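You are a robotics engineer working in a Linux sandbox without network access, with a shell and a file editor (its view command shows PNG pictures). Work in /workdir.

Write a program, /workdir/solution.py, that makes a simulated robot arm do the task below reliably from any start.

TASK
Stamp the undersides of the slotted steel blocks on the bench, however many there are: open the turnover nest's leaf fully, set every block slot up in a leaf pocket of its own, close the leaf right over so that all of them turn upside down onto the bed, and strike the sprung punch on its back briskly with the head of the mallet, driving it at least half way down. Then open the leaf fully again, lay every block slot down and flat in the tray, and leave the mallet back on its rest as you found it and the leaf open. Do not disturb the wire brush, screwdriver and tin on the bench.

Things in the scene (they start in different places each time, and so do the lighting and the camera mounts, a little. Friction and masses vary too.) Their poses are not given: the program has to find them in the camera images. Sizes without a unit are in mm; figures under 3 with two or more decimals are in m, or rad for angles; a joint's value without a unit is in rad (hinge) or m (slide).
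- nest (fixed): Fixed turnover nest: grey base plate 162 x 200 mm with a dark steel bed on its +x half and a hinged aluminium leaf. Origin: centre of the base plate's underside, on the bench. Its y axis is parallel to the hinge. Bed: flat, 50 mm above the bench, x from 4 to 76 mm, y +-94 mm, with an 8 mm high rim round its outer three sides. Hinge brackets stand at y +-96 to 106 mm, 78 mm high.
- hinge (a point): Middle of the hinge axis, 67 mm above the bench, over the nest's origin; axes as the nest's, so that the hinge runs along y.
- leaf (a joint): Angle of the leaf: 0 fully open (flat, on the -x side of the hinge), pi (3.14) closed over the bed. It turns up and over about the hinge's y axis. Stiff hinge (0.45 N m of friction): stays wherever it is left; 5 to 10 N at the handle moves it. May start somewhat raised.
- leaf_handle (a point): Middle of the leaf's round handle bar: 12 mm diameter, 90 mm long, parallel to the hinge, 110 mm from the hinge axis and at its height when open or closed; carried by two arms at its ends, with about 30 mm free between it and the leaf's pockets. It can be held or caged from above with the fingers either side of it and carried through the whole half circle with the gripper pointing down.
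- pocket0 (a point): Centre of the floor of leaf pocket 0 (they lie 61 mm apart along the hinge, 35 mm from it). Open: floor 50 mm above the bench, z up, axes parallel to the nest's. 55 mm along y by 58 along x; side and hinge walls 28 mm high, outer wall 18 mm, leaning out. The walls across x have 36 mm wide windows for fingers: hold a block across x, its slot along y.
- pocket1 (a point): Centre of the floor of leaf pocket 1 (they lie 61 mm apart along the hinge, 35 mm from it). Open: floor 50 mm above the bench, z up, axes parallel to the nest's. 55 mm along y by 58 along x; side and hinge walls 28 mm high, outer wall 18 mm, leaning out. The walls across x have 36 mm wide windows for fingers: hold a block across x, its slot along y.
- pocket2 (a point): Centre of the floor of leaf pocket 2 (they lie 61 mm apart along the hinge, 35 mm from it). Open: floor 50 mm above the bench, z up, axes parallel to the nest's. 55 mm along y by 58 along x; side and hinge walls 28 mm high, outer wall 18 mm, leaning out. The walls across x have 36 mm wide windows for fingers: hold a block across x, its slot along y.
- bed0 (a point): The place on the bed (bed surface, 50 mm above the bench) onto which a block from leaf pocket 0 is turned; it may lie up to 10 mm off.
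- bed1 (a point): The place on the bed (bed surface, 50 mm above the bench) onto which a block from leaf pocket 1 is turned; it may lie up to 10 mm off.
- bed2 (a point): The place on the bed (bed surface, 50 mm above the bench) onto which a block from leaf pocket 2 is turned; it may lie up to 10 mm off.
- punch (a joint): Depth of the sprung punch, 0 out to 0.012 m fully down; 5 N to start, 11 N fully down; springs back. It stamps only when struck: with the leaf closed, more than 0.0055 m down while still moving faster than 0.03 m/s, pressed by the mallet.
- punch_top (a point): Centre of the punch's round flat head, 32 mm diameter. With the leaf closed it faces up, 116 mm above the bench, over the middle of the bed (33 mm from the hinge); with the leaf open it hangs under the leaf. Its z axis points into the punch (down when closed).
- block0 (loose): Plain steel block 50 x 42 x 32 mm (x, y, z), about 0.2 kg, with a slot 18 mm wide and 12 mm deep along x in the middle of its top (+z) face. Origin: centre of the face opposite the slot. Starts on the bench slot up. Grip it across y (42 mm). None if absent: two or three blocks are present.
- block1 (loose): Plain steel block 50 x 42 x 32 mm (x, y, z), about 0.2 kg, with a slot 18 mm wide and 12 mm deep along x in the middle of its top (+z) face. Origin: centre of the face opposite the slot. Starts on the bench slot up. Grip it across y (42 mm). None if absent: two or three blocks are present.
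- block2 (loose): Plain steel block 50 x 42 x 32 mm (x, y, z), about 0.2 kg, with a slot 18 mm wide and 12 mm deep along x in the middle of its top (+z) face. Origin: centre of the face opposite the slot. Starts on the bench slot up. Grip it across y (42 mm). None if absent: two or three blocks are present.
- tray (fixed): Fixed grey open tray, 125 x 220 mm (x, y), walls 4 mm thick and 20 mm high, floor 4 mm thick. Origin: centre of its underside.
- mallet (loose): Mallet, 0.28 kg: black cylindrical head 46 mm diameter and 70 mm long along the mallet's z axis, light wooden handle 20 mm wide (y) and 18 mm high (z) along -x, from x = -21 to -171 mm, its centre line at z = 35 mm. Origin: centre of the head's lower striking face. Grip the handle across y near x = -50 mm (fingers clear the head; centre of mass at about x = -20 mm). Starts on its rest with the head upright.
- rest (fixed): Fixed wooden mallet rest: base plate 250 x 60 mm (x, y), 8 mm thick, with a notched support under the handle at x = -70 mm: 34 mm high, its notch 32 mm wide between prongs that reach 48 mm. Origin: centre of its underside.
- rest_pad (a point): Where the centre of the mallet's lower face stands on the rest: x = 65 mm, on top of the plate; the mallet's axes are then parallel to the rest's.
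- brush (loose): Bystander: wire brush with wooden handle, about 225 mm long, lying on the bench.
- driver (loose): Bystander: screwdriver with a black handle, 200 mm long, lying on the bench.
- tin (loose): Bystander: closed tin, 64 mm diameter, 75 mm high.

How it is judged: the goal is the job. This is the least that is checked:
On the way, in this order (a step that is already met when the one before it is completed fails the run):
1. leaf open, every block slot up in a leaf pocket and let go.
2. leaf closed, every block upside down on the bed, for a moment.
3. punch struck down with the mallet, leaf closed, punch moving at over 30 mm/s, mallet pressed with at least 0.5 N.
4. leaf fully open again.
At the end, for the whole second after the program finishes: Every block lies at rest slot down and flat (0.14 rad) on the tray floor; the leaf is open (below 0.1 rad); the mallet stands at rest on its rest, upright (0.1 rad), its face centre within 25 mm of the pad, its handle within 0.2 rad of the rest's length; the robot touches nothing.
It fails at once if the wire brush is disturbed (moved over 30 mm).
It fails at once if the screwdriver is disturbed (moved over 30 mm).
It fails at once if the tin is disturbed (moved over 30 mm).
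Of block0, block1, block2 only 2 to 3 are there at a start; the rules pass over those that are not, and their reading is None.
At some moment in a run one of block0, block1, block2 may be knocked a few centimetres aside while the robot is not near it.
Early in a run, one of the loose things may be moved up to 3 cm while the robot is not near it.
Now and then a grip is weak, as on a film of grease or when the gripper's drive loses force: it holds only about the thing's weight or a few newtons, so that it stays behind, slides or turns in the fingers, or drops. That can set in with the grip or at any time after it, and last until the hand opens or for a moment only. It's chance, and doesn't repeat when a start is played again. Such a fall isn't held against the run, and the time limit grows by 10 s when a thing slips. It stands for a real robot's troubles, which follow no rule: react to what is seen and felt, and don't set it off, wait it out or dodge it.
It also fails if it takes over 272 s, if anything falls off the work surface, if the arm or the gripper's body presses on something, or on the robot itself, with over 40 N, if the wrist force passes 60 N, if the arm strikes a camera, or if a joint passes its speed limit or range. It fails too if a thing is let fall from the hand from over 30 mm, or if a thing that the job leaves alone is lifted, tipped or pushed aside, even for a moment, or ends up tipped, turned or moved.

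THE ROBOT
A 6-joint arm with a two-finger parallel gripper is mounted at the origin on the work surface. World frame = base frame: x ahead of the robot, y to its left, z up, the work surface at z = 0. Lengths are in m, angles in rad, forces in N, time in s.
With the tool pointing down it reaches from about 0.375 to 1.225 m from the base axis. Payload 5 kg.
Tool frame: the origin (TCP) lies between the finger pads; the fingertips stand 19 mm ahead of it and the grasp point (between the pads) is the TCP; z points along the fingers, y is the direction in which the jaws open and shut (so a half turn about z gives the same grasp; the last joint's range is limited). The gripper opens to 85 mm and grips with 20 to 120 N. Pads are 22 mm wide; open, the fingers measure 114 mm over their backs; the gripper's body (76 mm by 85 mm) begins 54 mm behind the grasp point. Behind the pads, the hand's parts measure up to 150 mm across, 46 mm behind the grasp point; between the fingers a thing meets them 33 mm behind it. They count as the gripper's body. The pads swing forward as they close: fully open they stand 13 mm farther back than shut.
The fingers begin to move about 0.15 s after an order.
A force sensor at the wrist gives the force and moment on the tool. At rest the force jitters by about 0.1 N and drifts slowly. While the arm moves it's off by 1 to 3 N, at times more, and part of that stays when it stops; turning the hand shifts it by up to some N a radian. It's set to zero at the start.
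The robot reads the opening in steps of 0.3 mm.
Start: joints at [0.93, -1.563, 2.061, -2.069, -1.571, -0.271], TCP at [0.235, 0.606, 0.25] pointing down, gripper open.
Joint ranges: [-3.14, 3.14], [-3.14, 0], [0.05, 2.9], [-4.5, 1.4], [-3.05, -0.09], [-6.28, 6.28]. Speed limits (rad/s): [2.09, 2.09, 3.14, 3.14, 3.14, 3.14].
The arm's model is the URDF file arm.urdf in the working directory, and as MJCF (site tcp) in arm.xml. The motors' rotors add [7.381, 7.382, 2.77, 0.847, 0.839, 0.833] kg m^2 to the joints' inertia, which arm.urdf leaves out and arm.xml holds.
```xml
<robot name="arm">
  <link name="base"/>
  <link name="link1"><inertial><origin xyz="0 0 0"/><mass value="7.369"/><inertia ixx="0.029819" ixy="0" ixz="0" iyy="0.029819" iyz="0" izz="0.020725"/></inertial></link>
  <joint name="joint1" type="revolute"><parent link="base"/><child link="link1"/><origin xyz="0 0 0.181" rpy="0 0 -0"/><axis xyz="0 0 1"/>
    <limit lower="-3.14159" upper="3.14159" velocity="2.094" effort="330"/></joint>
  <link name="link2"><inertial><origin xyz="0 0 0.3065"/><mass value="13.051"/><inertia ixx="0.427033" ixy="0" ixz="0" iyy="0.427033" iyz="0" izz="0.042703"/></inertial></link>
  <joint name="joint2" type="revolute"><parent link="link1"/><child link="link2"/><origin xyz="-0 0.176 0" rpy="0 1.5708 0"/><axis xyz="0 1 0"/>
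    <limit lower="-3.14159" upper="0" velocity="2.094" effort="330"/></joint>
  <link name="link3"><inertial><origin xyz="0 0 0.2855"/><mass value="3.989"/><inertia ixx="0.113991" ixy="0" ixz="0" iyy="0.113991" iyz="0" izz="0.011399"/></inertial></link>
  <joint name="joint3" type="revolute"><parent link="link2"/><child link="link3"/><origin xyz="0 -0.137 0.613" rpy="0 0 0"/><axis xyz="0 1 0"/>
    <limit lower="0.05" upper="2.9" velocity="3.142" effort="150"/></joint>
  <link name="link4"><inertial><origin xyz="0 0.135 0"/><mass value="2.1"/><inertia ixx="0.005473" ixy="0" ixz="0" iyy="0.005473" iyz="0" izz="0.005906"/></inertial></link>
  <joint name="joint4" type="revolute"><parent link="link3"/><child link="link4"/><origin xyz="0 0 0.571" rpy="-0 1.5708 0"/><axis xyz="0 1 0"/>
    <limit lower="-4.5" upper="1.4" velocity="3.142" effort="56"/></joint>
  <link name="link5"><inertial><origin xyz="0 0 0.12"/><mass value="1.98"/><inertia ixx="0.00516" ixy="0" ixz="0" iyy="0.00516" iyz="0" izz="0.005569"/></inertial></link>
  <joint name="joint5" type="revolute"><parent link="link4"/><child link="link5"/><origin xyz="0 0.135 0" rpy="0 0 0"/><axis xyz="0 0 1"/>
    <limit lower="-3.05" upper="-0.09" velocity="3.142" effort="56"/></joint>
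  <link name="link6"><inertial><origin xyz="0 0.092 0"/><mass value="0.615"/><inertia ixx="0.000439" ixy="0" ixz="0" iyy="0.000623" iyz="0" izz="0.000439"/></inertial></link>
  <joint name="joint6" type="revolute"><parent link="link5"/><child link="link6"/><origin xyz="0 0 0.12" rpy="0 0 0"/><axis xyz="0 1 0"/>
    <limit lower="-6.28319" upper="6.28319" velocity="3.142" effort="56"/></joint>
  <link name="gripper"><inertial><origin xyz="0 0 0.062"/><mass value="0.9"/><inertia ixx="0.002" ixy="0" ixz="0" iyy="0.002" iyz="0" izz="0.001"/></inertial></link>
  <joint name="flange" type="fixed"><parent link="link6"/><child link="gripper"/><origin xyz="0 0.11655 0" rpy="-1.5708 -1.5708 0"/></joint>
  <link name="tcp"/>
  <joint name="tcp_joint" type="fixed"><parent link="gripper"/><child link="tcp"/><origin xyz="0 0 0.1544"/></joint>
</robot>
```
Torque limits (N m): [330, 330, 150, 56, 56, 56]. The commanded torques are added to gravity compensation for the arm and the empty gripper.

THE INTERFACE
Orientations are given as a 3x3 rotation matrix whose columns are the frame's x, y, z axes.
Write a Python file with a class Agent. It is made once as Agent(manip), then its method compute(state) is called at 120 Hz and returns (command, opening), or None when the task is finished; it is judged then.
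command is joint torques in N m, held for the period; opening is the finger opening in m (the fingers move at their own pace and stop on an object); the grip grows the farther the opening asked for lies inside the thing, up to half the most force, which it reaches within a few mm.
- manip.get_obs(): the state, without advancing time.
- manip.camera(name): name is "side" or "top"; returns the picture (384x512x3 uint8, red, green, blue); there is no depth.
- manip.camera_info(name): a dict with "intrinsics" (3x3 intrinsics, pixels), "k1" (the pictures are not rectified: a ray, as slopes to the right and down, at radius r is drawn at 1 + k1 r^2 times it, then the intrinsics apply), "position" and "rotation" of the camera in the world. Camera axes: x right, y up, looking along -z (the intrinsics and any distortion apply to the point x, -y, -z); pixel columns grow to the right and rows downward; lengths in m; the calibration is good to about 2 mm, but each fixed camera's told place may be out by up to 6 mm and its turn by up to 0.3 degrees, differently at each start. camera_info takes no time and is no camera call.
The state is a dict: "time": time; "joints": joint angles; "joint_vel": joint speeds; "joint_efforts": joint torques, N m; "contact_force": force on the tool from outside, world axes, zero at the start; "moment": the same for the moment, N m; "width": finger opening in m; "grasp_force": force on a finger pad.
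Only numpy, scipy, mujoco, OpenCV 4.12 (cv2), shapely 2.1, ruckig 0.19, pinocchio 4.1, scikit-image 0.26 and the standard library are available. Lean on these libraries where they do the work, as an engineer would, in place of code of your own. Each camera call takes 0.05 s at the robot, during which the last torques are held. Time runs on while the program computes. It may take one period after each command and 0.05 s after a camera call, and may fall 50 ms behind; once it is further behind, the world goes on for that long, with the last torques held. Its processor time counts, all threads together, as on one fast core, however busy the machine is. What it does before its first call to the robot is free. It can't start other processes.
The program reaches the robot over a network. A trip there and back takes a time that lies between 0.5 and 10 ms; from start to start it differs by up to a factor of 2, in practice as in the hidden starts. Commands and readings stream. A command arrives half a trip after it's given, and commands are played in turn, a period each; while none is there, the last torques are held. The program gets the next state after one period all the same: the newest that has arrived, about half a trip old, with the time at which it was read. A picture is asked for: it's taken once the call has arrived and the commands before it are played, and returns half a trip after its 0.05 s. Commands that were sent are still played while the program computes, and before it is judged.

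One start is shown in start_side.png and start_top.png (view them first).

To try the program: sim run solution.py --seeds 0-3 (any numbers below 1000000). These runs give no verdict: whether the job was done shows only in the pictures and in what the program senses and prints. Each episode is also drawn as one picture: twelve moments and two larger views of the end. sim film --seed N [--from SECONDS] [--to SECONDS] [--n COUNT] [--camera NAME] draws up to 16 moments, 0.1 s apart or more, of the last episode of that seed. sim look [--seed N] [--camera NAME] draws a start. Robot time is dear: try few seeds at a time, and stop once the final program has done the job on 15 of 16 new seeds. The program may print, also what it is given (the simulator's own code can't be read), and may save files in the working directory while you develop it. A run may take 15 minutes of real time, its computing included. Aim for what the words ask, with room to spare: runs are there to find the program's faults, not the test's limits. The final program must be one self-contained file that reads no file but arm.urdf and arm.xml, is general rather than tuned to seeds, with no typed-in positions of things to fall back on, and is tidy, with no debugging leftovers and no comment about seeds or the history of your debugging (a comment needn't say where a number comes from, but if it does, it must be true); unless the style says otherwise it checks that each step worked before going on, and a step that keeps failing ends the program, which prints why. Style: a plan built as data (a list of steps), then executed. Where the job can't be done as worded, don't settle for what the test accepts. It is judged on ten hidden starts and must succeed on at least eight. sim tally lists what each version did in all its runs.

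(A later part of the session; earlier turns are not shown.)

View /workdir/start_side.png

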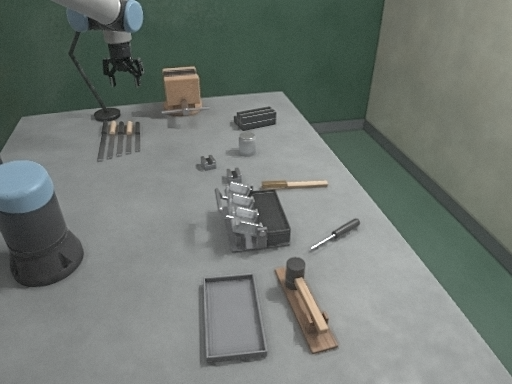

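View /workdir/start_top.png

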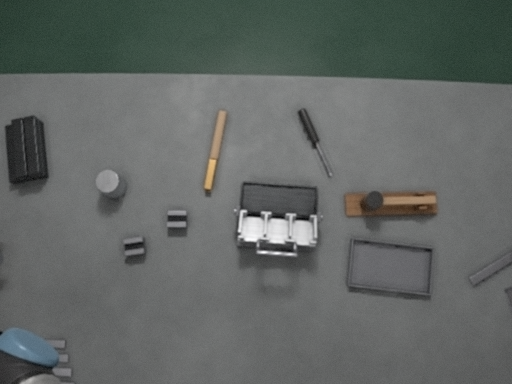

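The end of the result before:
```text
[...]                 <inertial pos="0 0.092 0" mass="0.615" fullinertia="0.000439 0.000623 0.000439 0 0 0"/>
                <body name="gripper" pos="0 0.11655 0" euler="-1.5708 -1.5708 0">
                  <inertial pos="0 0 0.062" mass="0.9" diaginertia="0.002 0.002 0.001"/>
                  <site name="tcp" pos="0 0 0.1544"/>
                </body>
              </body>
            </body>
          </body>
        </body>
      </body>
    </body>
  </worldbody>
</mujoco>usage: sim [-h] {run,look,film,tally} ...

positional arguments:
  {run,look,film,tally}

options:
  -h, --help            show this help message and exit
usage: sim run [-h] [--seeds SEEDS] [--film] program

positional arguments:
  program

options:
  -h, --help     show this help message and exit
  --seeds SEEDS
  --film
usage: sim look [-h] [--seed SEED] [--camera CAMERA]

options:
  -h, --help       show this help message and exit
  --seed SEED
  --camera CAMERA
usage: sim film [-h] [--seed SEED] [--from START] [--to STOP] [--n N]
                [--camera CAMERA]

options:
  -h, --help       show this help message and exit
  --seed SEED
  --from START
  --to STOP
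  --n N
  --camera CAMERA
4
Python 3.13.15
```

```bash
cd /workdir; mkdir -p dev data; sim look --seed 1; sim look --seed 2 --camera top; ls pics; sim tally
cat > dev/probe.py <<'E'
import numpy as np, pickle, os, time
class Agent:
    def __init__(s, m):
        s.m=m; s.n=0
        s.q0=None
    def compute(s, st):
        if s.n==0:
            d={'st':st}
            for c in ('top','side'):
                d[c]=[s.m.camera(c) for i in range(3)]
                d[c+'_info']=s.m.camera_info(c)
            print(st, d['top_info'], d['side_info'])
            pickle.dump(d,open('/workdir/data/p_%d.pkl'%(time.time()*1000),'wb'))
        s.n+=1
        if s.n>2: return None
        return np.zeros(6),0.085
E
sim run dev/probe.py --seeds 0-1; ls data pics
```

```text
picture: /workdir/pics/look_1.png
picture: /workdir/pics/look_2.png
look_1.png
look_2.png
no runs yet
seed 0: ran (1.66 s)
  peaks (forces smoothed over 0.04 s; joint_speed as a share of its limit): {'wrist_N': 0.39, 'joint_speed': 0.0}
  printed:
    {'time': 0.0, 'joints': array([ 0.92998253, -1.5629259 ,  2.06207236, -2.06851267, -1.57079995,
           -0.27104543]), 'joint_vel': array([ 0.001797  , -0.00103944, -0.00363238, -0.00150571, -0.00299357,
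           -0.00011774]), 'joint_efforts': array([ 3.57425604e-03, -4.21935341e+01, -4.14350778e+01, -4.11502396e+00,
           -7.35853503e-04,  1.56313867e-03]), 'contact_force': array([0., 0., 0.]), 'moment': array([-7.19530994e-05, -1.01240310e-03,  6.12413162e-04]), 'grasp_force': 0.0, 'width': 0.08549999999999999} {'intrinsics': array([[466.32306549,   0.        , 259.98815283],
           [  0.        , 466.32306549, 195.35641679],
           [  0.        ,   0.        ,   1.        ]]), 'k1': -0.1103519006881421, 'position': array([0.41303293, 0.06046454, 1.19395679]), 'rotation': array([[-0.00730334,  0.98499283, -0.17244067],
           [-0.99997179, -0.00689089,  0.00299038],
           [ 0.00175723,  0.17245765,  0.98501537]])} {'intrinsics': array([[387.54481801,   0.        , 257.10902169],
           [  0.        , 387.54481801, 194.29135492],
           [  0.        ,   0.        ,   1.        ]]), 'k1': -0.10836337836522199, 'position': array([ 0.36108404, -0.84019737,  0.72292456]), 'rotation': array([[ 0.96453585,  0.14589351, -0.21996745],
           [-0.26385494,  0.55551405, -0.78853327],
           [ 0.00715312,  0.8186081 ,  0.57430794]])}
seed 1: ran (1.67 s)
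  peaks (forces smoothed over 0.04 s; joint_speed as a share of its limit): {'wrist_N': 0.38, 'joint_speed': 0.0}
  printed:
    {'time': 0.0, 'joints': array([ 0.93000372, -1.56290648,  2.06204281, -2.06853376, -1.57079396,
           -0.27098938]), 'joint_vel': array([-0.00067496,  0.00070312, -0.00310516, -0.00016675,  0.00388512,
            0.0030013 ]), 'joint_efforts': array([ 4.37553596e-03, -4.21983794e+01, -4.14332490e+01, -4.11447522e+00,
            3.34729059e-03,  3.52605530e-03]), 'contact_force': array([0., 0., 0.]), 'moment': array([0.01173433, 0.00782243, 0.00442162]), 'grasp_force': 0.0, 'width': 0.08549999999999999} {'intrinsics': array([[466.32306549,   0.        , 259.98815283],
           [  0.        , 466.32306549, 195.35641679],
           [  0.        ,   0.        ,   1.        ]]), 'k1': -0.1103519006881421, 'position': array([0.39552691, 0.07103709, 1.21501619]), 'rotation': array([[-1.98624858e-02,  9.83319419e-01, -1.80799342e-01],
           [-9.99793032e-01, -2.03309687e-02, -7.38174461e-04],
           [-4.40168703e-03,  1.80747260e-01,  9.83519727e-01]])} {'intrinsics': array([[387.54481801,   0.        , 257.10902169],
           [  0.        , 387.54481801, 194.29135492],
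           [  0.        ,   0.        ,   1.        ]]), 'k1': -0.10836337836522199, 'position': array([ 0.36065073, -0.82586846,  0.7373429 ]), 'rotation': array([[ 0.95875879,  0.18342857, -0.2171072 ],
           [-0.28331959,  0.55600627, -0.78140069],
           [-0.02261825,  0.81068551,  0.58504481]])}
seed 0 drawn, picture: /workdir/pics/film_2_0.png
seed 1 drawn, picture: /workdir/pics/film_2_1.png
2 run
data:
p_1799218777577.pkl
p_1799218778013.pkl

pics:
film_2_0.png
film_2_1.png
look_1.png
look_2.png
```

View /workdir/pics/look_1.png

View /workdir/pics/look_2.png

View /workdir/pics/film_2_0.png

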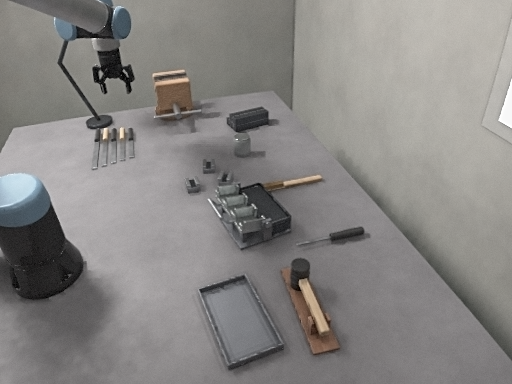

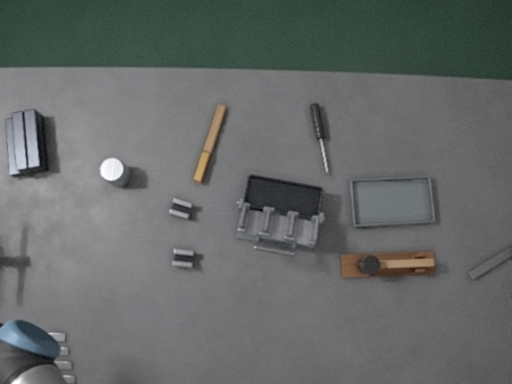

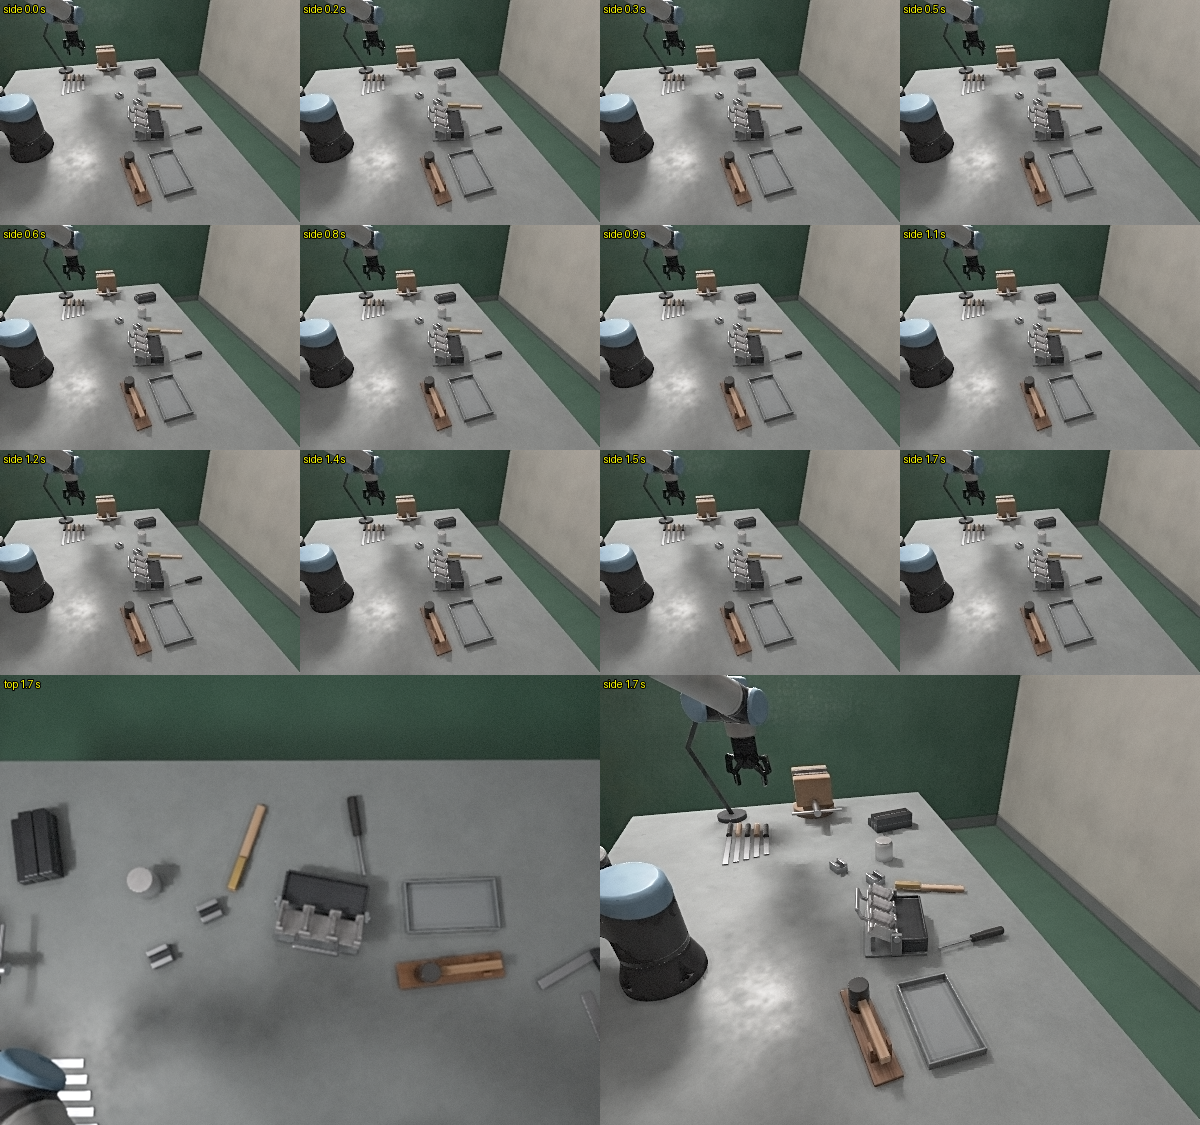

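```bash
cd /workdir; rm data/*; sed -i '/print(st/d; s/range(3)/range(4)/' dev/probe.py; for s in $(seq 0 23); do sim run dev/probe.py --seeds $s >/dev/null; mv data/p_*.pkl data/s$s.pkl; done; ls data
cat > dev/mont.py <<'E'
import pickle,numpy as np,cv2
T=[];S=[]
for s in range(24):
    d=pickle.load(open(f'data/s{s}.pkl','rb'))
    T.append(d['top'][0][70:320,50:490]); S.append(d['side'][0][110:384,130:400])
def m(L,n): return np.vstack([np.hstack(L[i:i+n]) for i in range(0,len(L),n)])[:,:,::-1]
cv2.imwrite('pics/mt.png',m(T,4)); cv2.imwrite('pics/ms.png',m(S,6))
E
python dev/mont.py
```

View /workdir/pics/mt.png

View /workdir/pics/ms.png

```text
s0.pkl
s1.pkl
s10.pkl
s11.pkl
s12.pkl
s13.pkl
s14.pkl
s15.pkl
s16.pkl
s17.pkl
s18.pkl
s19.pkl
s2.pkl
s20.pkl
s21.pkl
s22.pkl
s23.pkl
s3.pkl
s4.pkl
s5.pkl
s6.pkl
s7.pkl
s8.pkl
s9.pkl
```

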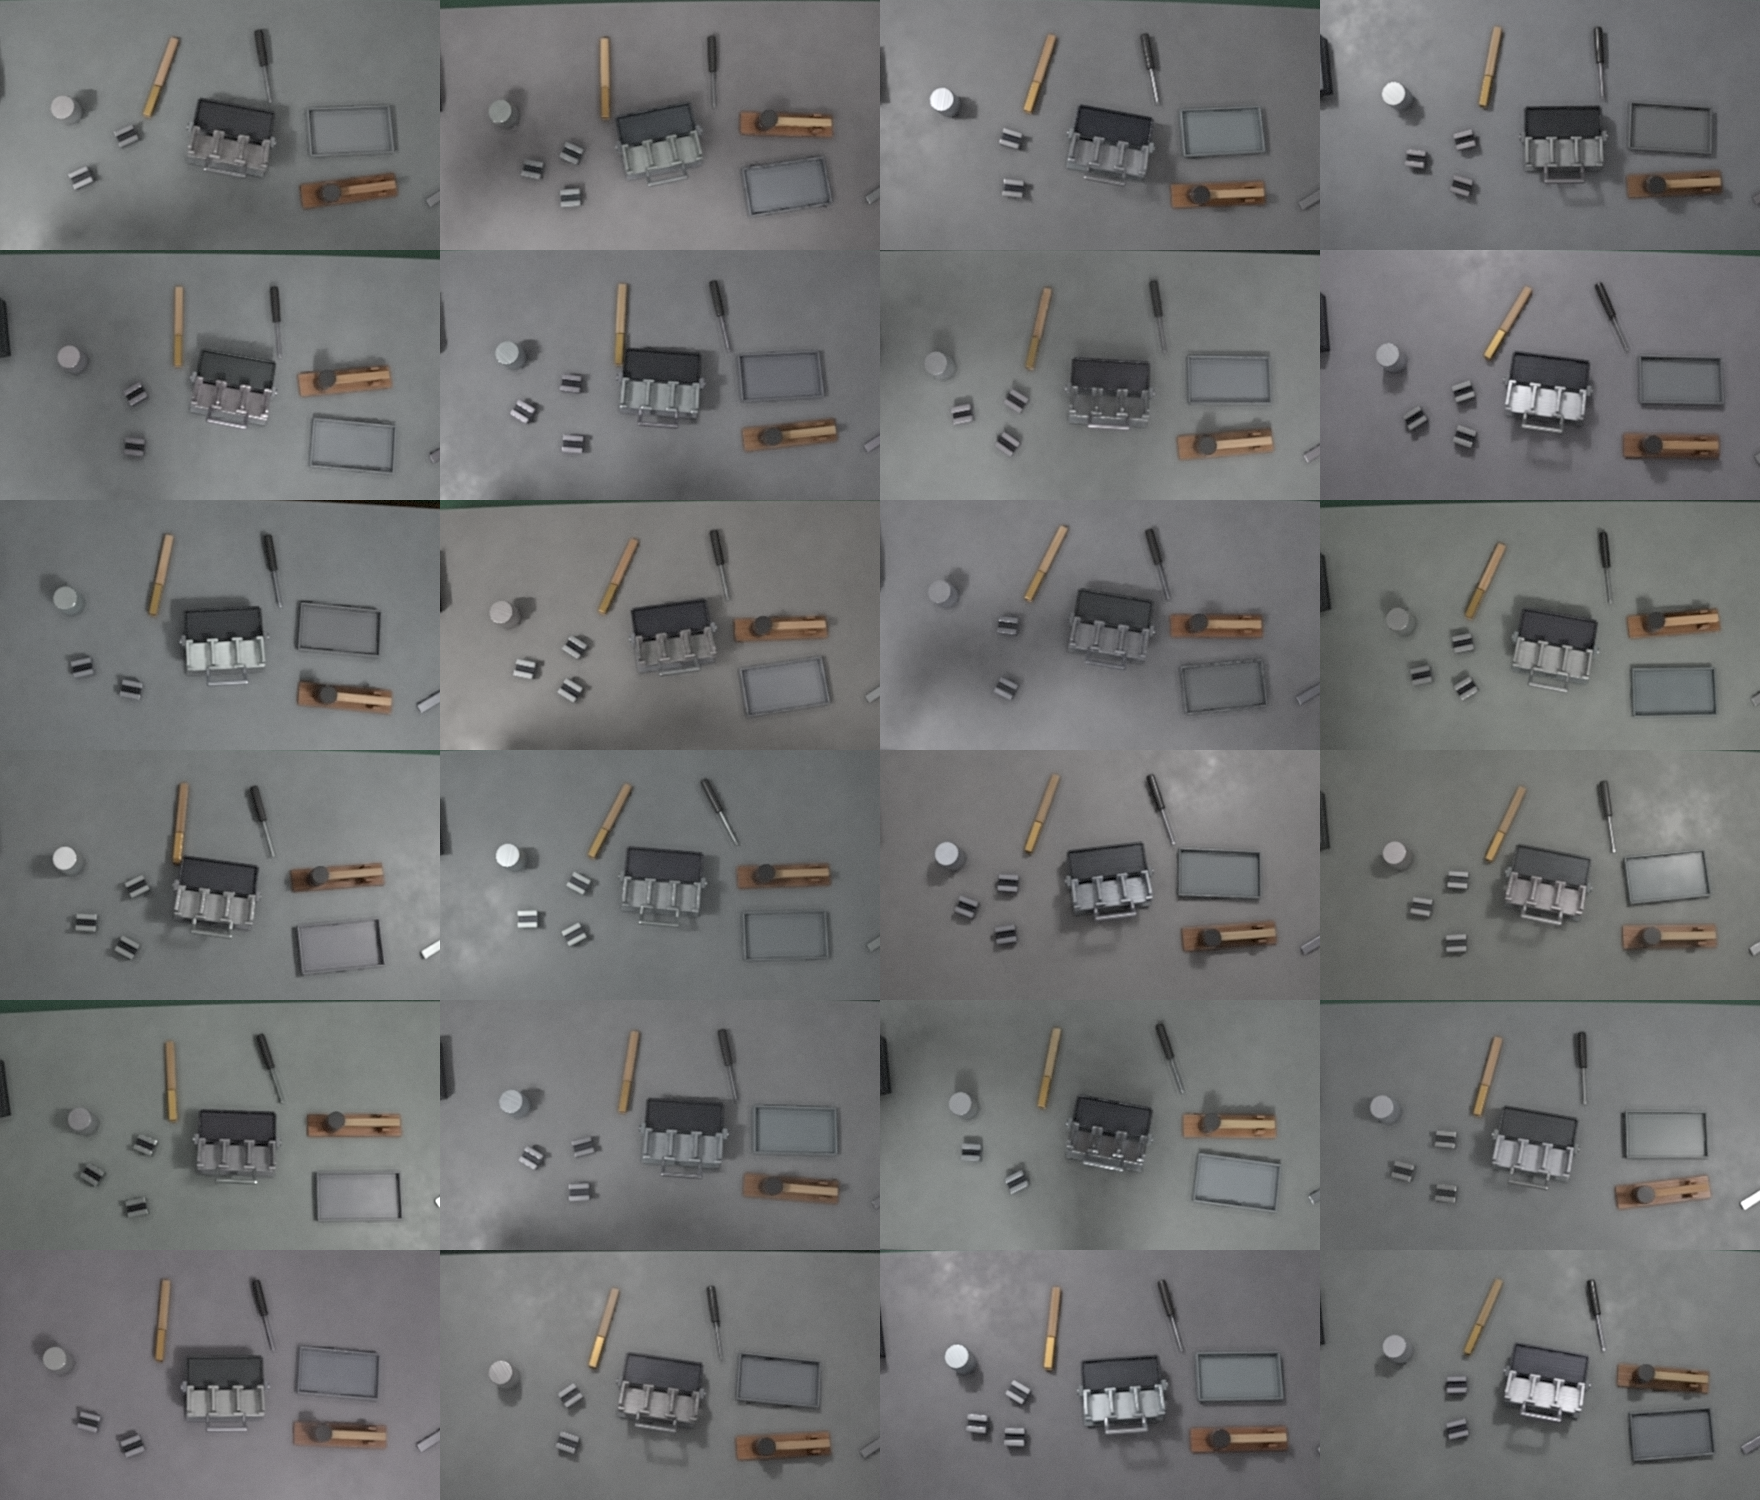

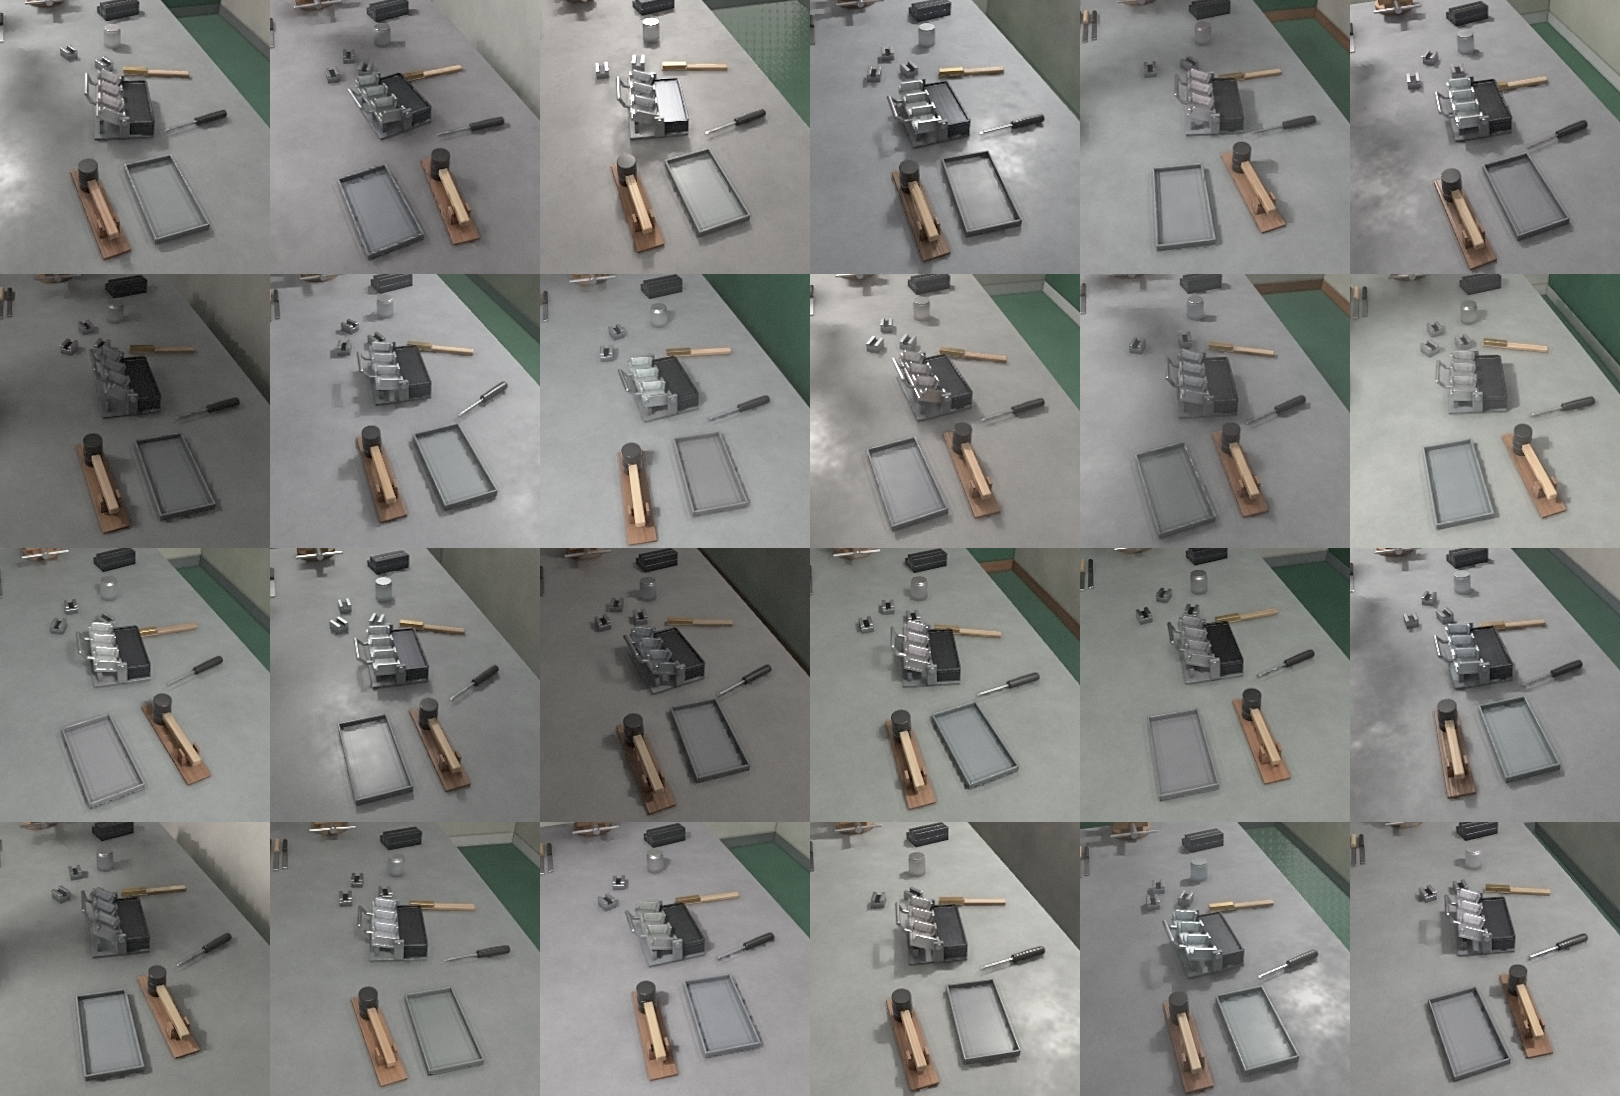

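```bash
cd /workdir; cat > dev/zoom.py <<'E'
import pickle,numpy as np,cv2
R=[]
for s in (7,8,22):
    d=pickle.load(open(f'data/s{s}.pkl','rb'))
    t=np.mean(d['top'],0); sd=np.mean(d['side'],0)
    print(np.std(np.array(d['top'],float),0,ddof=1).mean(),np.std(np.array(d['side'],float),0,ddof=1).mean())
    a=cv2.resize(t[160:270,110:335],None,fx=5,fy=5,interpolation=cv2.INTER_CUBIC)
    b=cv2.resize(sd[150:260,170:305],None,fx=5,fy=5,interpolation=cv2.INTER_CUBIC)
    R.append(np.hstack([a,b]))
cv2.imwrite('pics/z.png',np.clip(np.vstack(R)*1.2,0,255)[:,:,::-1].astype(np.uint8))
E
python dev/zoom.py
```

View /workdir/pics/z.png

```text
1.9649730456101555 1.8117801450601771
2.2272087095216437 1.7972980784795292
1.9400488284749704 1.8956310061553125
```

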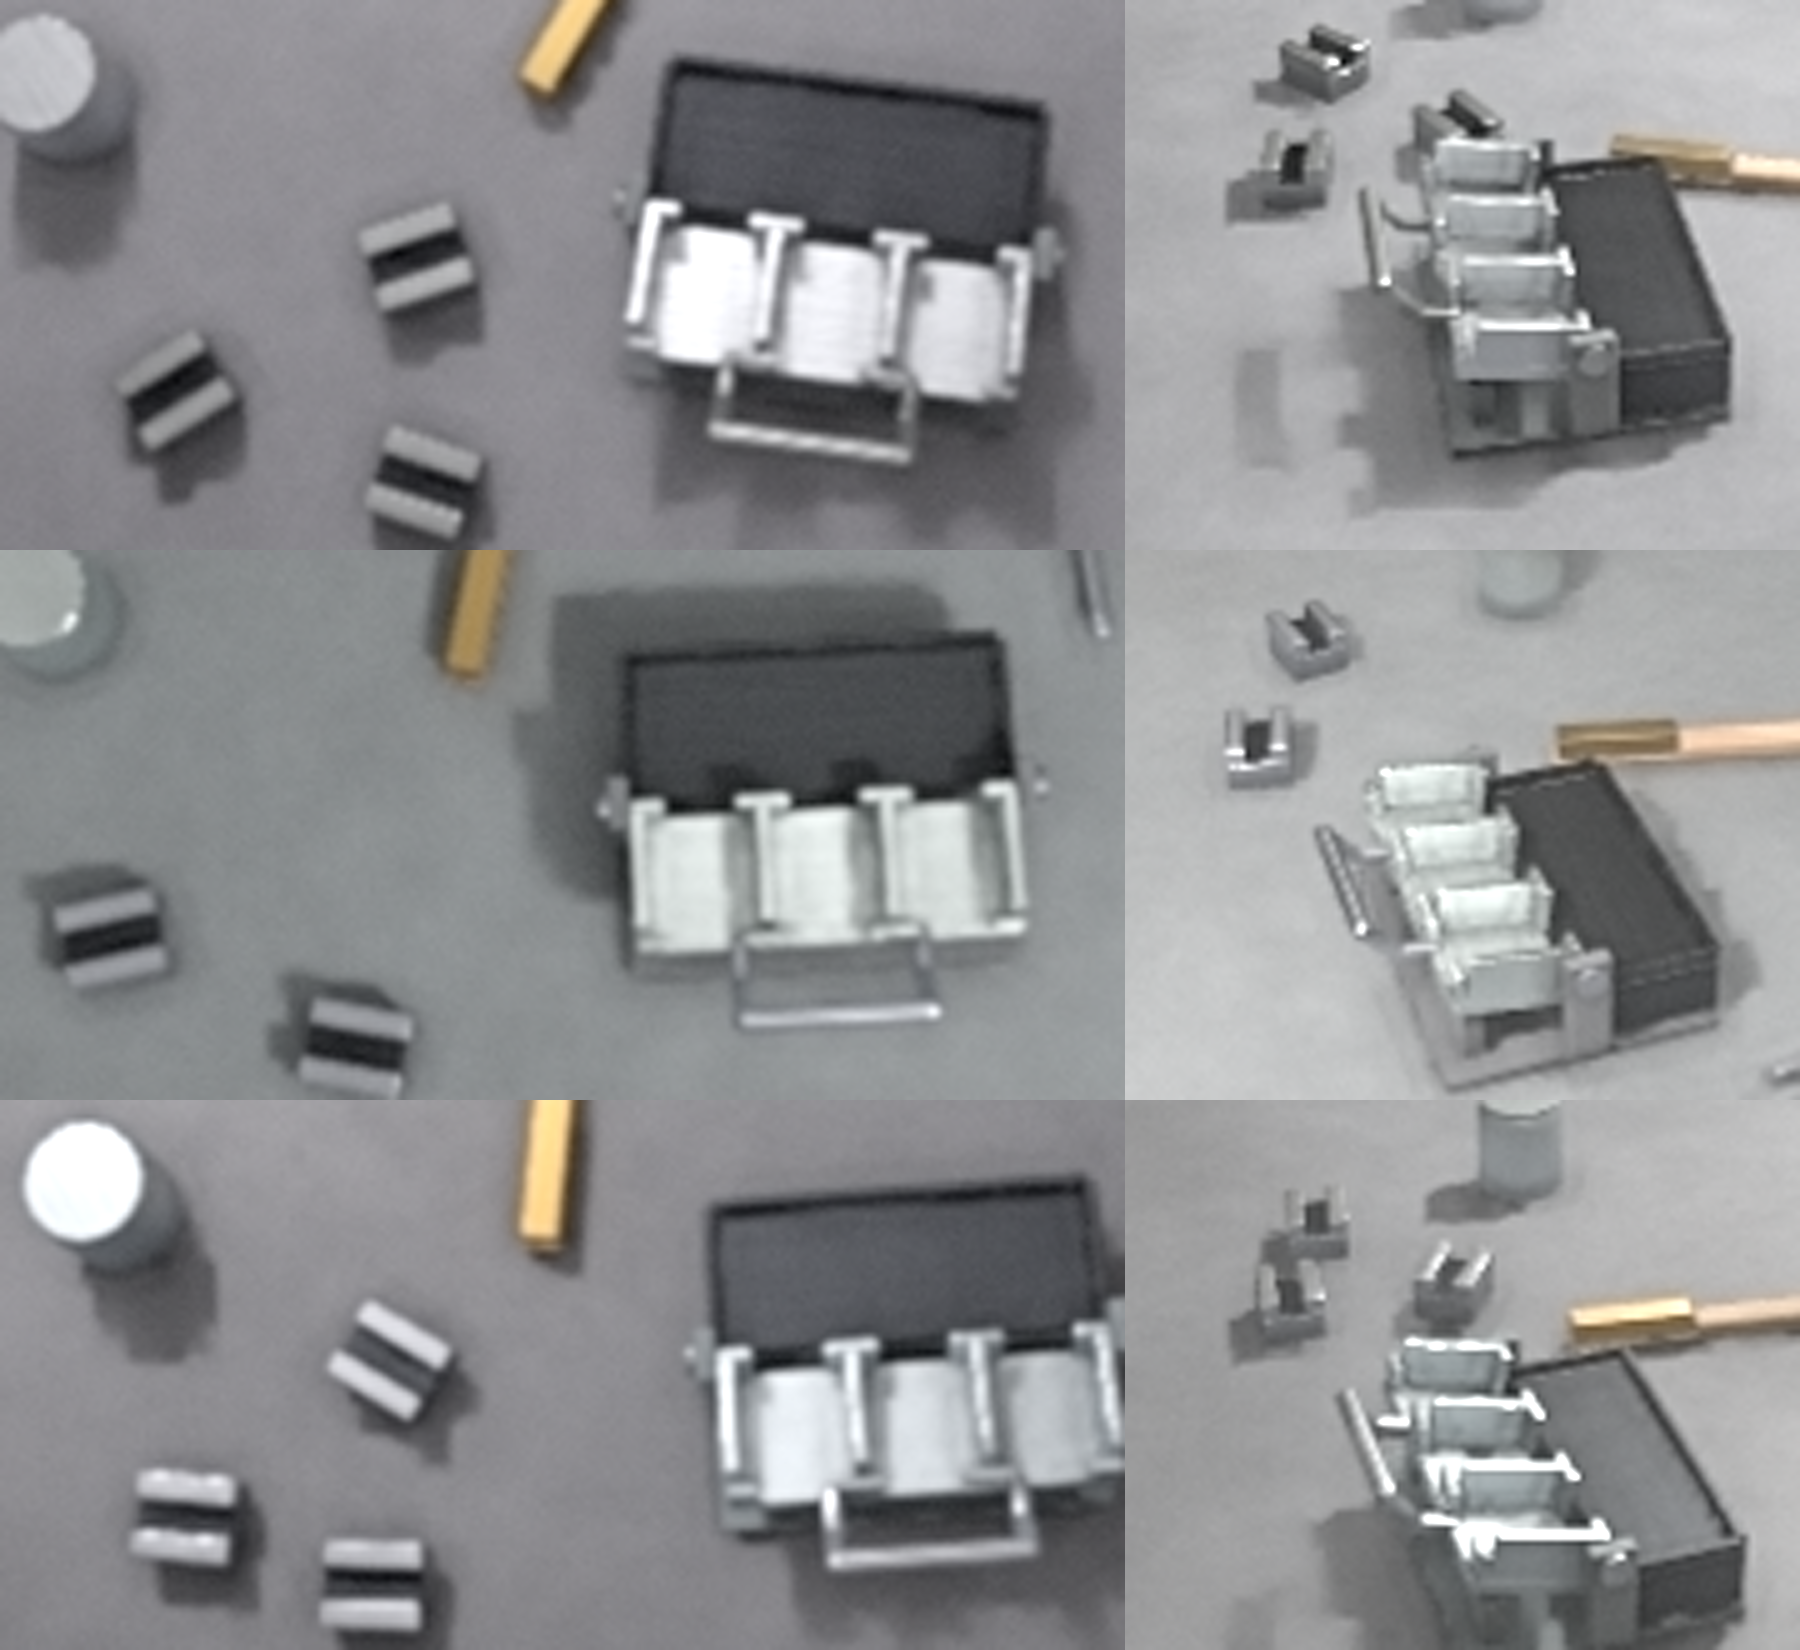

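```bash
cd /workdir; cat > dev/dyn.py <<'E'
import numpy as np, pickle, mujoco
class Agent:
    def __init__(s, m):
        s.m=mujoco.MjModel.from_xml_path('arm.xml'); s.d=mujoco.MjData(s.m); s.log=[]; s.q0=None
    def compute(s, st):
        t=st['time']; q=st['joints']; v=st['joint_vel']
        if s.q0 is None: s.q0=q.copy()
        A=np.array([-.5,-.12,-.25,.4,.4,.6]); w=2*np.pi/np.array([4,2,4,2,4,2.])
        if t<4: tt=t;k=1
        elif t<5: tt=0;k=0
        else: tt=(t-5);k=0.04
        A=A*k
        qr=s.q0+A*(1-np.cos(w*tt))/2; vr=A*w*np.sin(w*tt)/2; ar=A*w*w*np.cos(w*tt)/2
        s.d.qpos[:]=q; s.d.qvel[:]=0; mujoco.mj_forward(s.m,s.d); g=s.d.qfrc_bias.copy()
        s.d.qvel[:]=v; mujoco.mj_forward(s.m,s.d); c=s.d.qfrc_bias-g
        M=np.zeros((6,6))
        for i in range(6): mujoco.mj_mulM(s.m,s.d,M[i],np.eye(6)[i])
        tau=M@(ar+500*(qr-q)+40*(vr-v))+c
        if t>9: tau*=0
        s.log.append((t,q,v,qr,vr,tau,tau-c-M@ar,st['contact_force'],st['moment'],st['width'],st['grasp_force'],st['joint_efforts']-g))
        if t>10.5:
            pickle.dump(s.log,open('/workdir/data/dyn.pkl','wb')); return None
        return tau,(0.0 if 4<t<7 else 0.03 if 7<t<9 else 0.085)
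E
sim run dev/dyn.py --seeds 0; python -c "import matplotlib; print(matplotlib.__version__)"; python -c "import mujoco;print(mujoco.__version__)"
```

```text
seed 0: stopped at 1.48 s: the force at the wrist passed 60 N (1.48 s)
  peaks (forces smoothed over 0.04 s; joint_speed as a share of its limit): {'wrist_N': 60.29, 'joint_speed': 0.3}
seed 0 drawn, picture: /workdir/pics/film_27_0.png
1 run
3.10.0
Traceback (most recent call last):
  File "<string>", line 1, in <module>
    import matplotlib; print(matplotlib.__version__)
    ^^^^^^^^^^^^^^^^^
ModuleNotFoundError: No module named 'matplotlib'
```

View /workdir/pics/film_27_0.png

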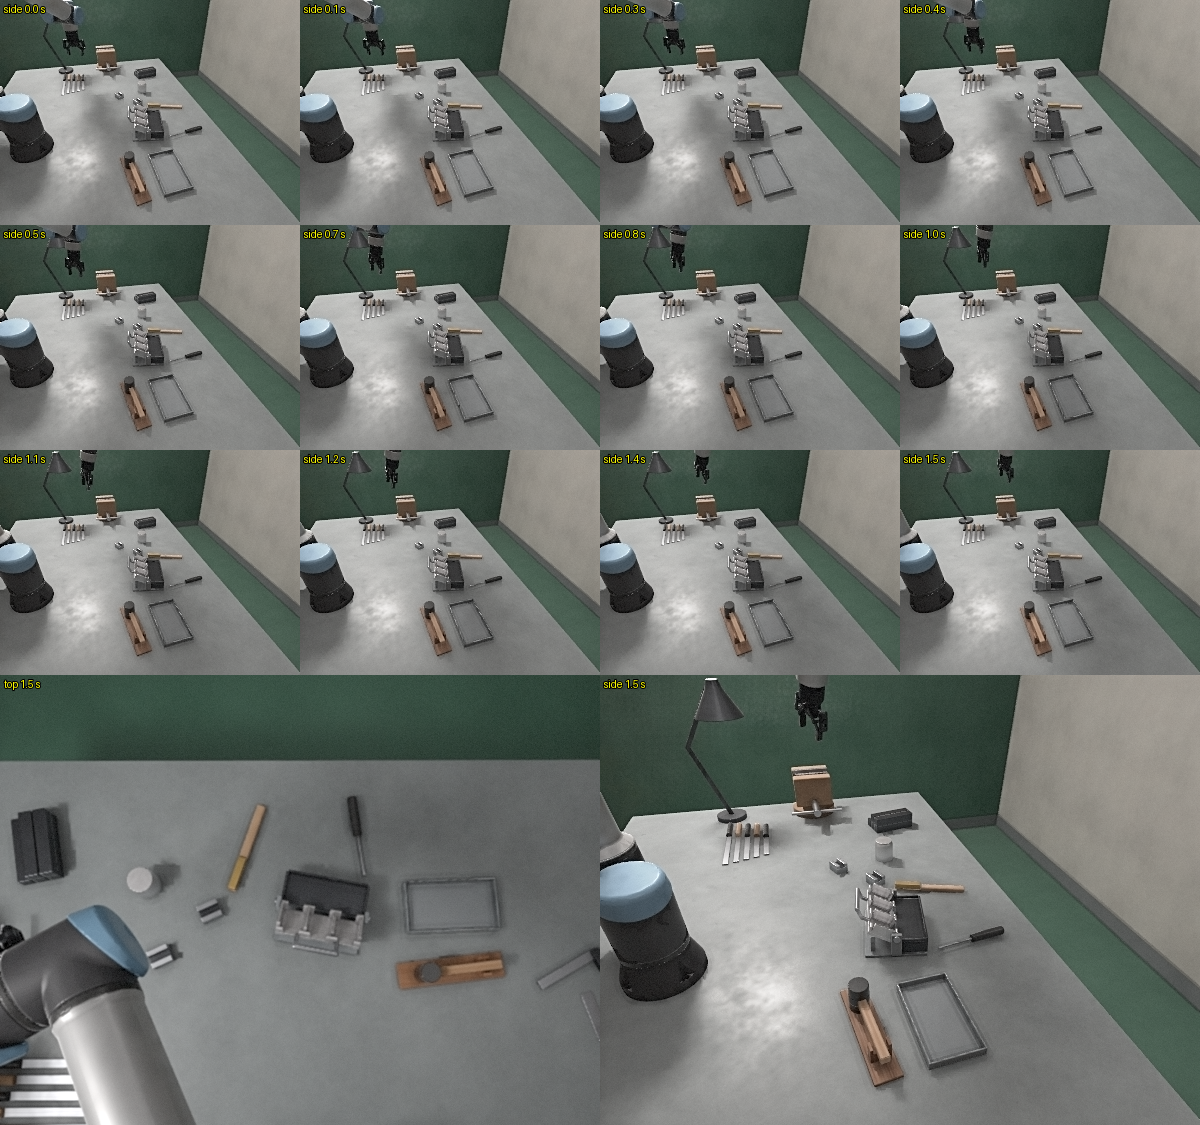

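```bash
cd /workdir; sed -i 's/500\*(qr-q)+40\*(vr-v)/150*(qr-q)+20*(vr-v)/; s/        if t>10.5:/        if len(s.log)%60==0: pickle.dump(s.log,open("\/workdir\/data\/dyn.pkl","wb"))\n        if t>10.5:/' dev/dyn.py; sim run dev/dyn.py --seeds 0
cat > dev/plot.py <<'E'
import numpy as np, cv2
def plot(fn,t,panels,W=1600,H=170):
    out=[];cols=[(0,0,220),(0,150,0),(220,0,0),(0,160,200),(180,0,180),(90,90,90)]
    for p in panels:
        name,y=p[:2]; x=np.asarray(p[2] if len(p)>2 else t)
        y=np.asarray(y,float).reshape(len(x),-1); im=np.full((H,W,3),255,np.uint8)
        lo,hi=np.nanmin(y),np.nanmax(y)+1e-9
        X=(x-x.min())/(np.ptp(x)+1e-9)*(W-1)
        if len(p)==2:
            st=1 if np.ptp(x)<40 else 10
            for k in range(int(x.min())//st*st,int(x.max())+1,st):
                u=int((k-x.min())/np.ptp(x)*(W-1)); cv2.line(im,(u,0),(u,H),(230,230,230)); cv2.putText(im,str(k),(u,H-3),0,.35,(0,0,0))
        if lo<0<hi: z=int(H-5-(0-lo)/(hi-lo)*(H-10)); cv2.line(im,(0,z),(W,z),(200,200,200))
        for j in range(y.shape[1]):
            cv2.polylines(im,[np.c_[X,H-5-(y[:,j]-lo)/(hi-lo)*(H-10)].astype(np.int32)],False,cols[j%6])
        cv2.putText(im,f'{name} [{lo:.4g},{hi:.4g}]',(5,14),0,.5,(0,0,0)); im[-1]=0; out.append(im)
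    cv2.imwrite(fn,np.vstack(out))
E
cat > dev/pd.py <<'E'
import pickle,numpy as np
from plot import plot
L=pickle.load(open('data/dyn.pkl','rb')); t,q,v,qr,vr,tau,res,F,Mo,w,gf,ef=[np.array(x) for x in zip(*L)]
print(np.unique(np.round(np.diff(t),4),return_counts=True))
plot('pics/p.png',t,[('e',qr-q),('res123',res[:,:3]),('res456',res[:,3:]),('v',v),('ef-tau',ef-tau),('F',F),('M',Mo),('w',w),('gf',gf)])
for j in range(6):
    k=(t<4)&(abs(v[:,j])>.03); print(j,np.linalg.lstsq(np.c_[np.sign(v[k,j]),v[k,j],np.ones(k.sum())],res[k,j],rcond=None)[0])
E
python dev/pd.py
```

View /workdir/pics/p.png

```text
seed 0: ran (11.87 s, 0.06 s of it while the program computed)
  peaks (forces smoothed over 0.04 s; joint_speed as a share of its limit): {'wrist_N': 1.13, 'joint_speed': 0.3}
seed 0 drawn, picture: /workdir/pics/film_28_0.png
1 run
(array([0.0083, 0.0084]), array([841, 420]))
0 [-3.17044420e-02  4.81690162e+00  4.75482545e-03]
1 [7.24217209e-02 2.80362440e+00 1.62585459e-03]
2 [0.02968754 1.50287716 0.00986295]
3 [0.01032569 0.4872753  0.00084942]
4 [ 4.24187439e-03  5.44077737e-01 -4.66949606e-05]
5 [0.01406576 0.45576547 0.00139806]
```

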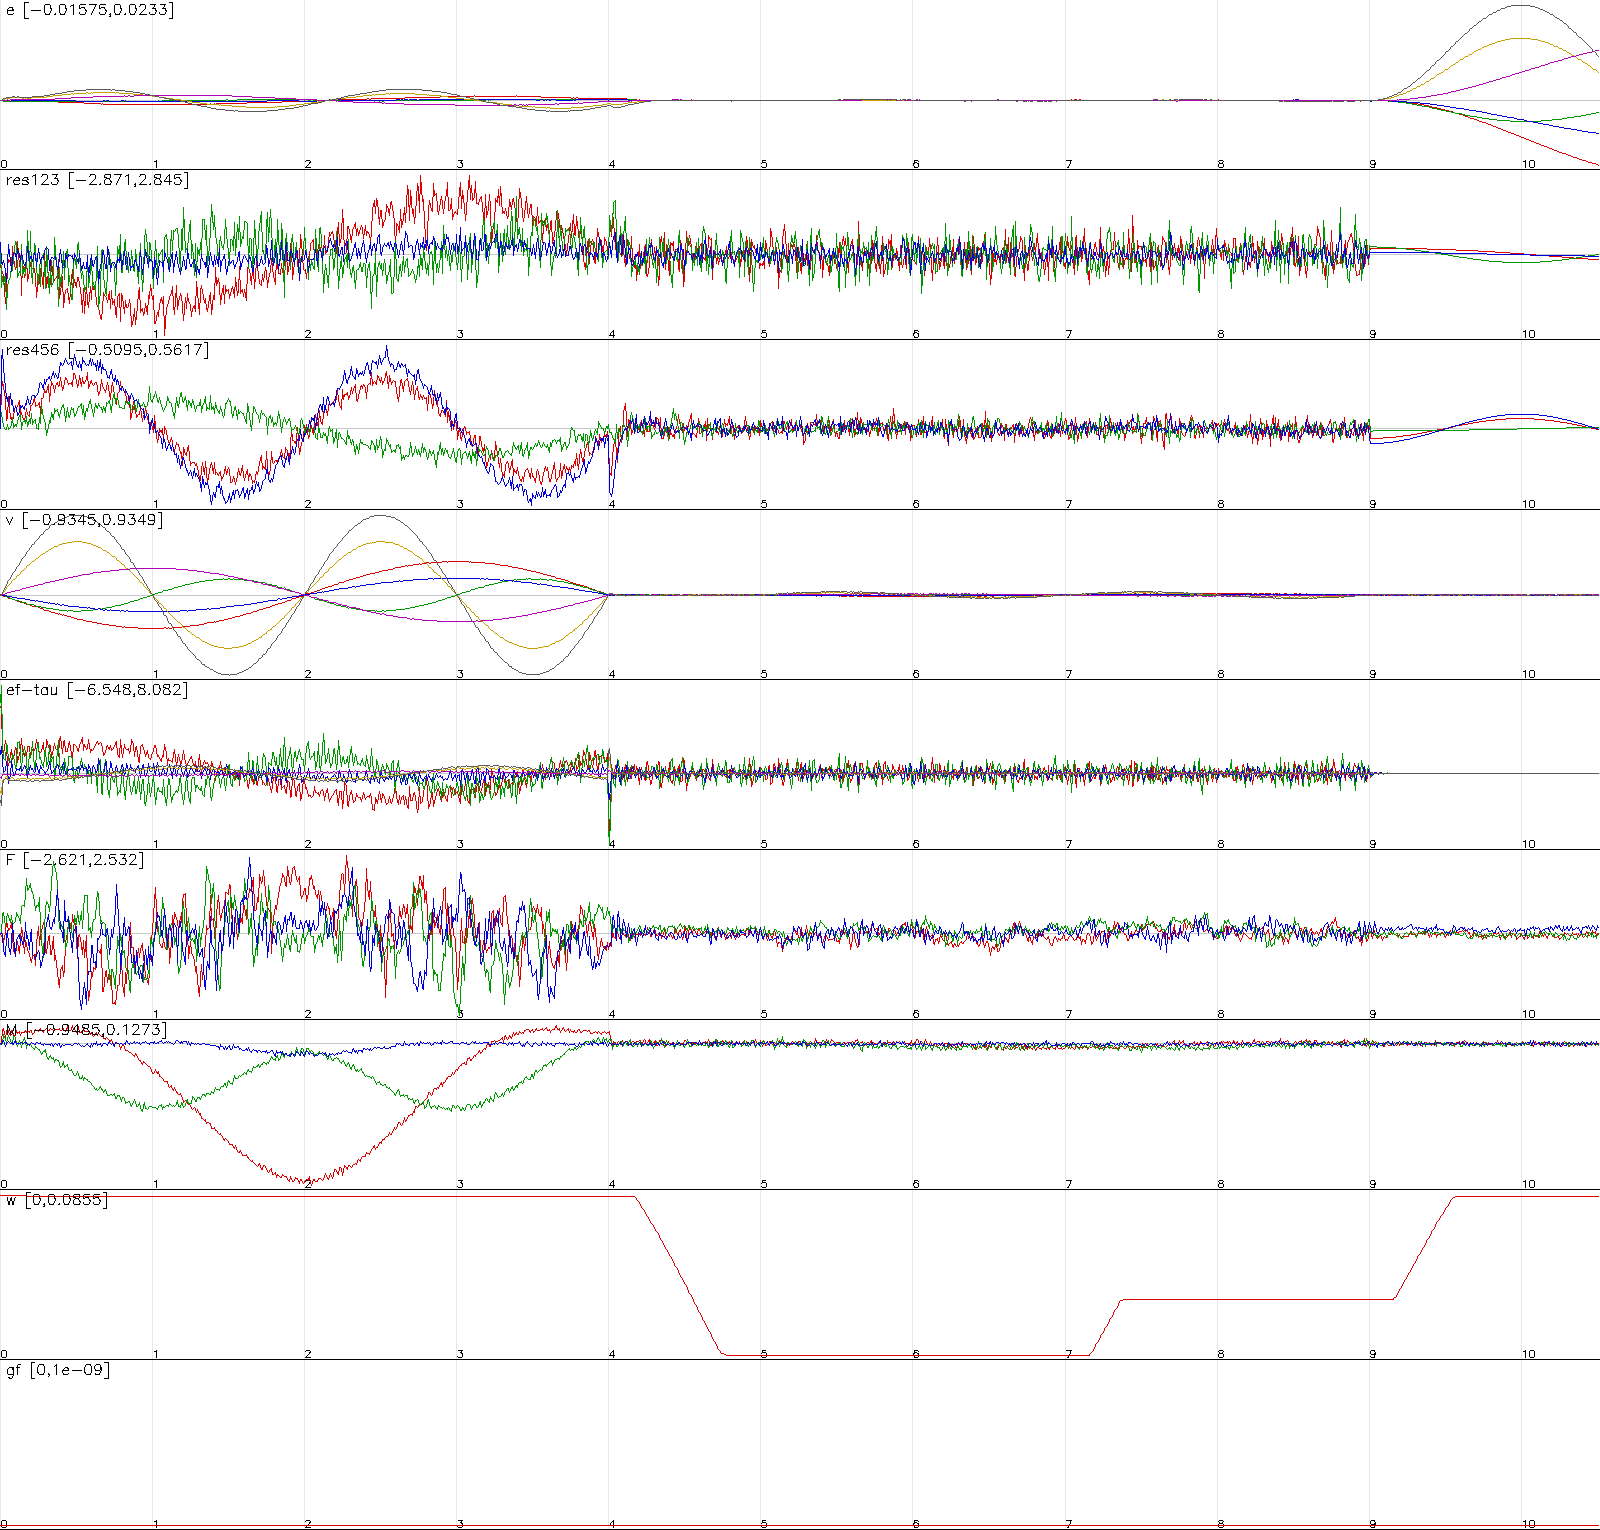

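```bash
cd /workdir; cat > dev/pd2.py <<'E'
import pickle,numpy as np
L=pickle.load(open('data/dyn.pkl','rb')); t,q,v,qr,vr,tau,res,F,Mo,w,gf,ef=[np.array(x) for x in zip(*L)]
np.set_printoptions(precision=3,suppress=True,linewidth=150)
k=np.where((t>4.5)&(t<9.3))[0]
for j in (0,1,3,5):
    print(j,np.linalg.lstsq(np.stack([tau[k-i,j] for i in range(10)],1),ef[k,j],rcond=None)[0])
k=np.where((t>.3)&(t<3.8))[0]
for j in (3,5):
    vv=(q[k+1,j]-q[k-1,j])*60; a=(vr[k+1,j]-vr[k-1,j])*60
    print(np.linalg.lstsq(np.c_[vv,a],v[k,j],rcond=None)[0])
    print('ef',np.linalg.lstsq(np.c_[tau[k,j],a,vv],ef[k,j],rcond=None)[0])
k=t>9.5
print(np.std(np.diff(q[k],2,axis=0),0)/6**.5*1e3,np.std(v[k],0),v[k].mean(0))
print(tau[:8,5],ef[:8,5],v[:8,5])
E
python dev/pd2.py
```

```text
0 [ 0.003 -0.     0.721  0.081 -0.044 -0.055  0.012  0.027 -0.014 -0.03 ]
1 [ 0.01  -0.007  0.731  0.151 -0.016 -0.105 -0.027  0.055  0.041 -0.046]
3 [ 0.032 -0.032  0.787  0.074  0.009 -0.073 -0.032  0.025  0.003 -0.065]
5 [ 0.045  0.03   0.782  0.008 -0.007 -0.008 -0.017 -0.02  -0.03  -0.054]
[ 0.995 -0.   ]
ef [ 0.802 -0.027 -0.362]
[ 0.995 -0.   ]
ef [0.078 0.567 0.005]
[0.017 0.016 0.014 0.019 0.018 0.018] [0.002 0.002 0.002 0.002 0.002 0.002] [-0.001  0.001 -0.001  0.001  0.001  0.001]
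[2.474 2.927 3.003 2.869 2.733 2.652 2.652 2.591] [0.002 0.002 1.902 2.24  2.285 2.164 2.055 1.98 ] [-0.    -0.002  0.02   0.053  0.086  0.116  0.14   0.168]
```

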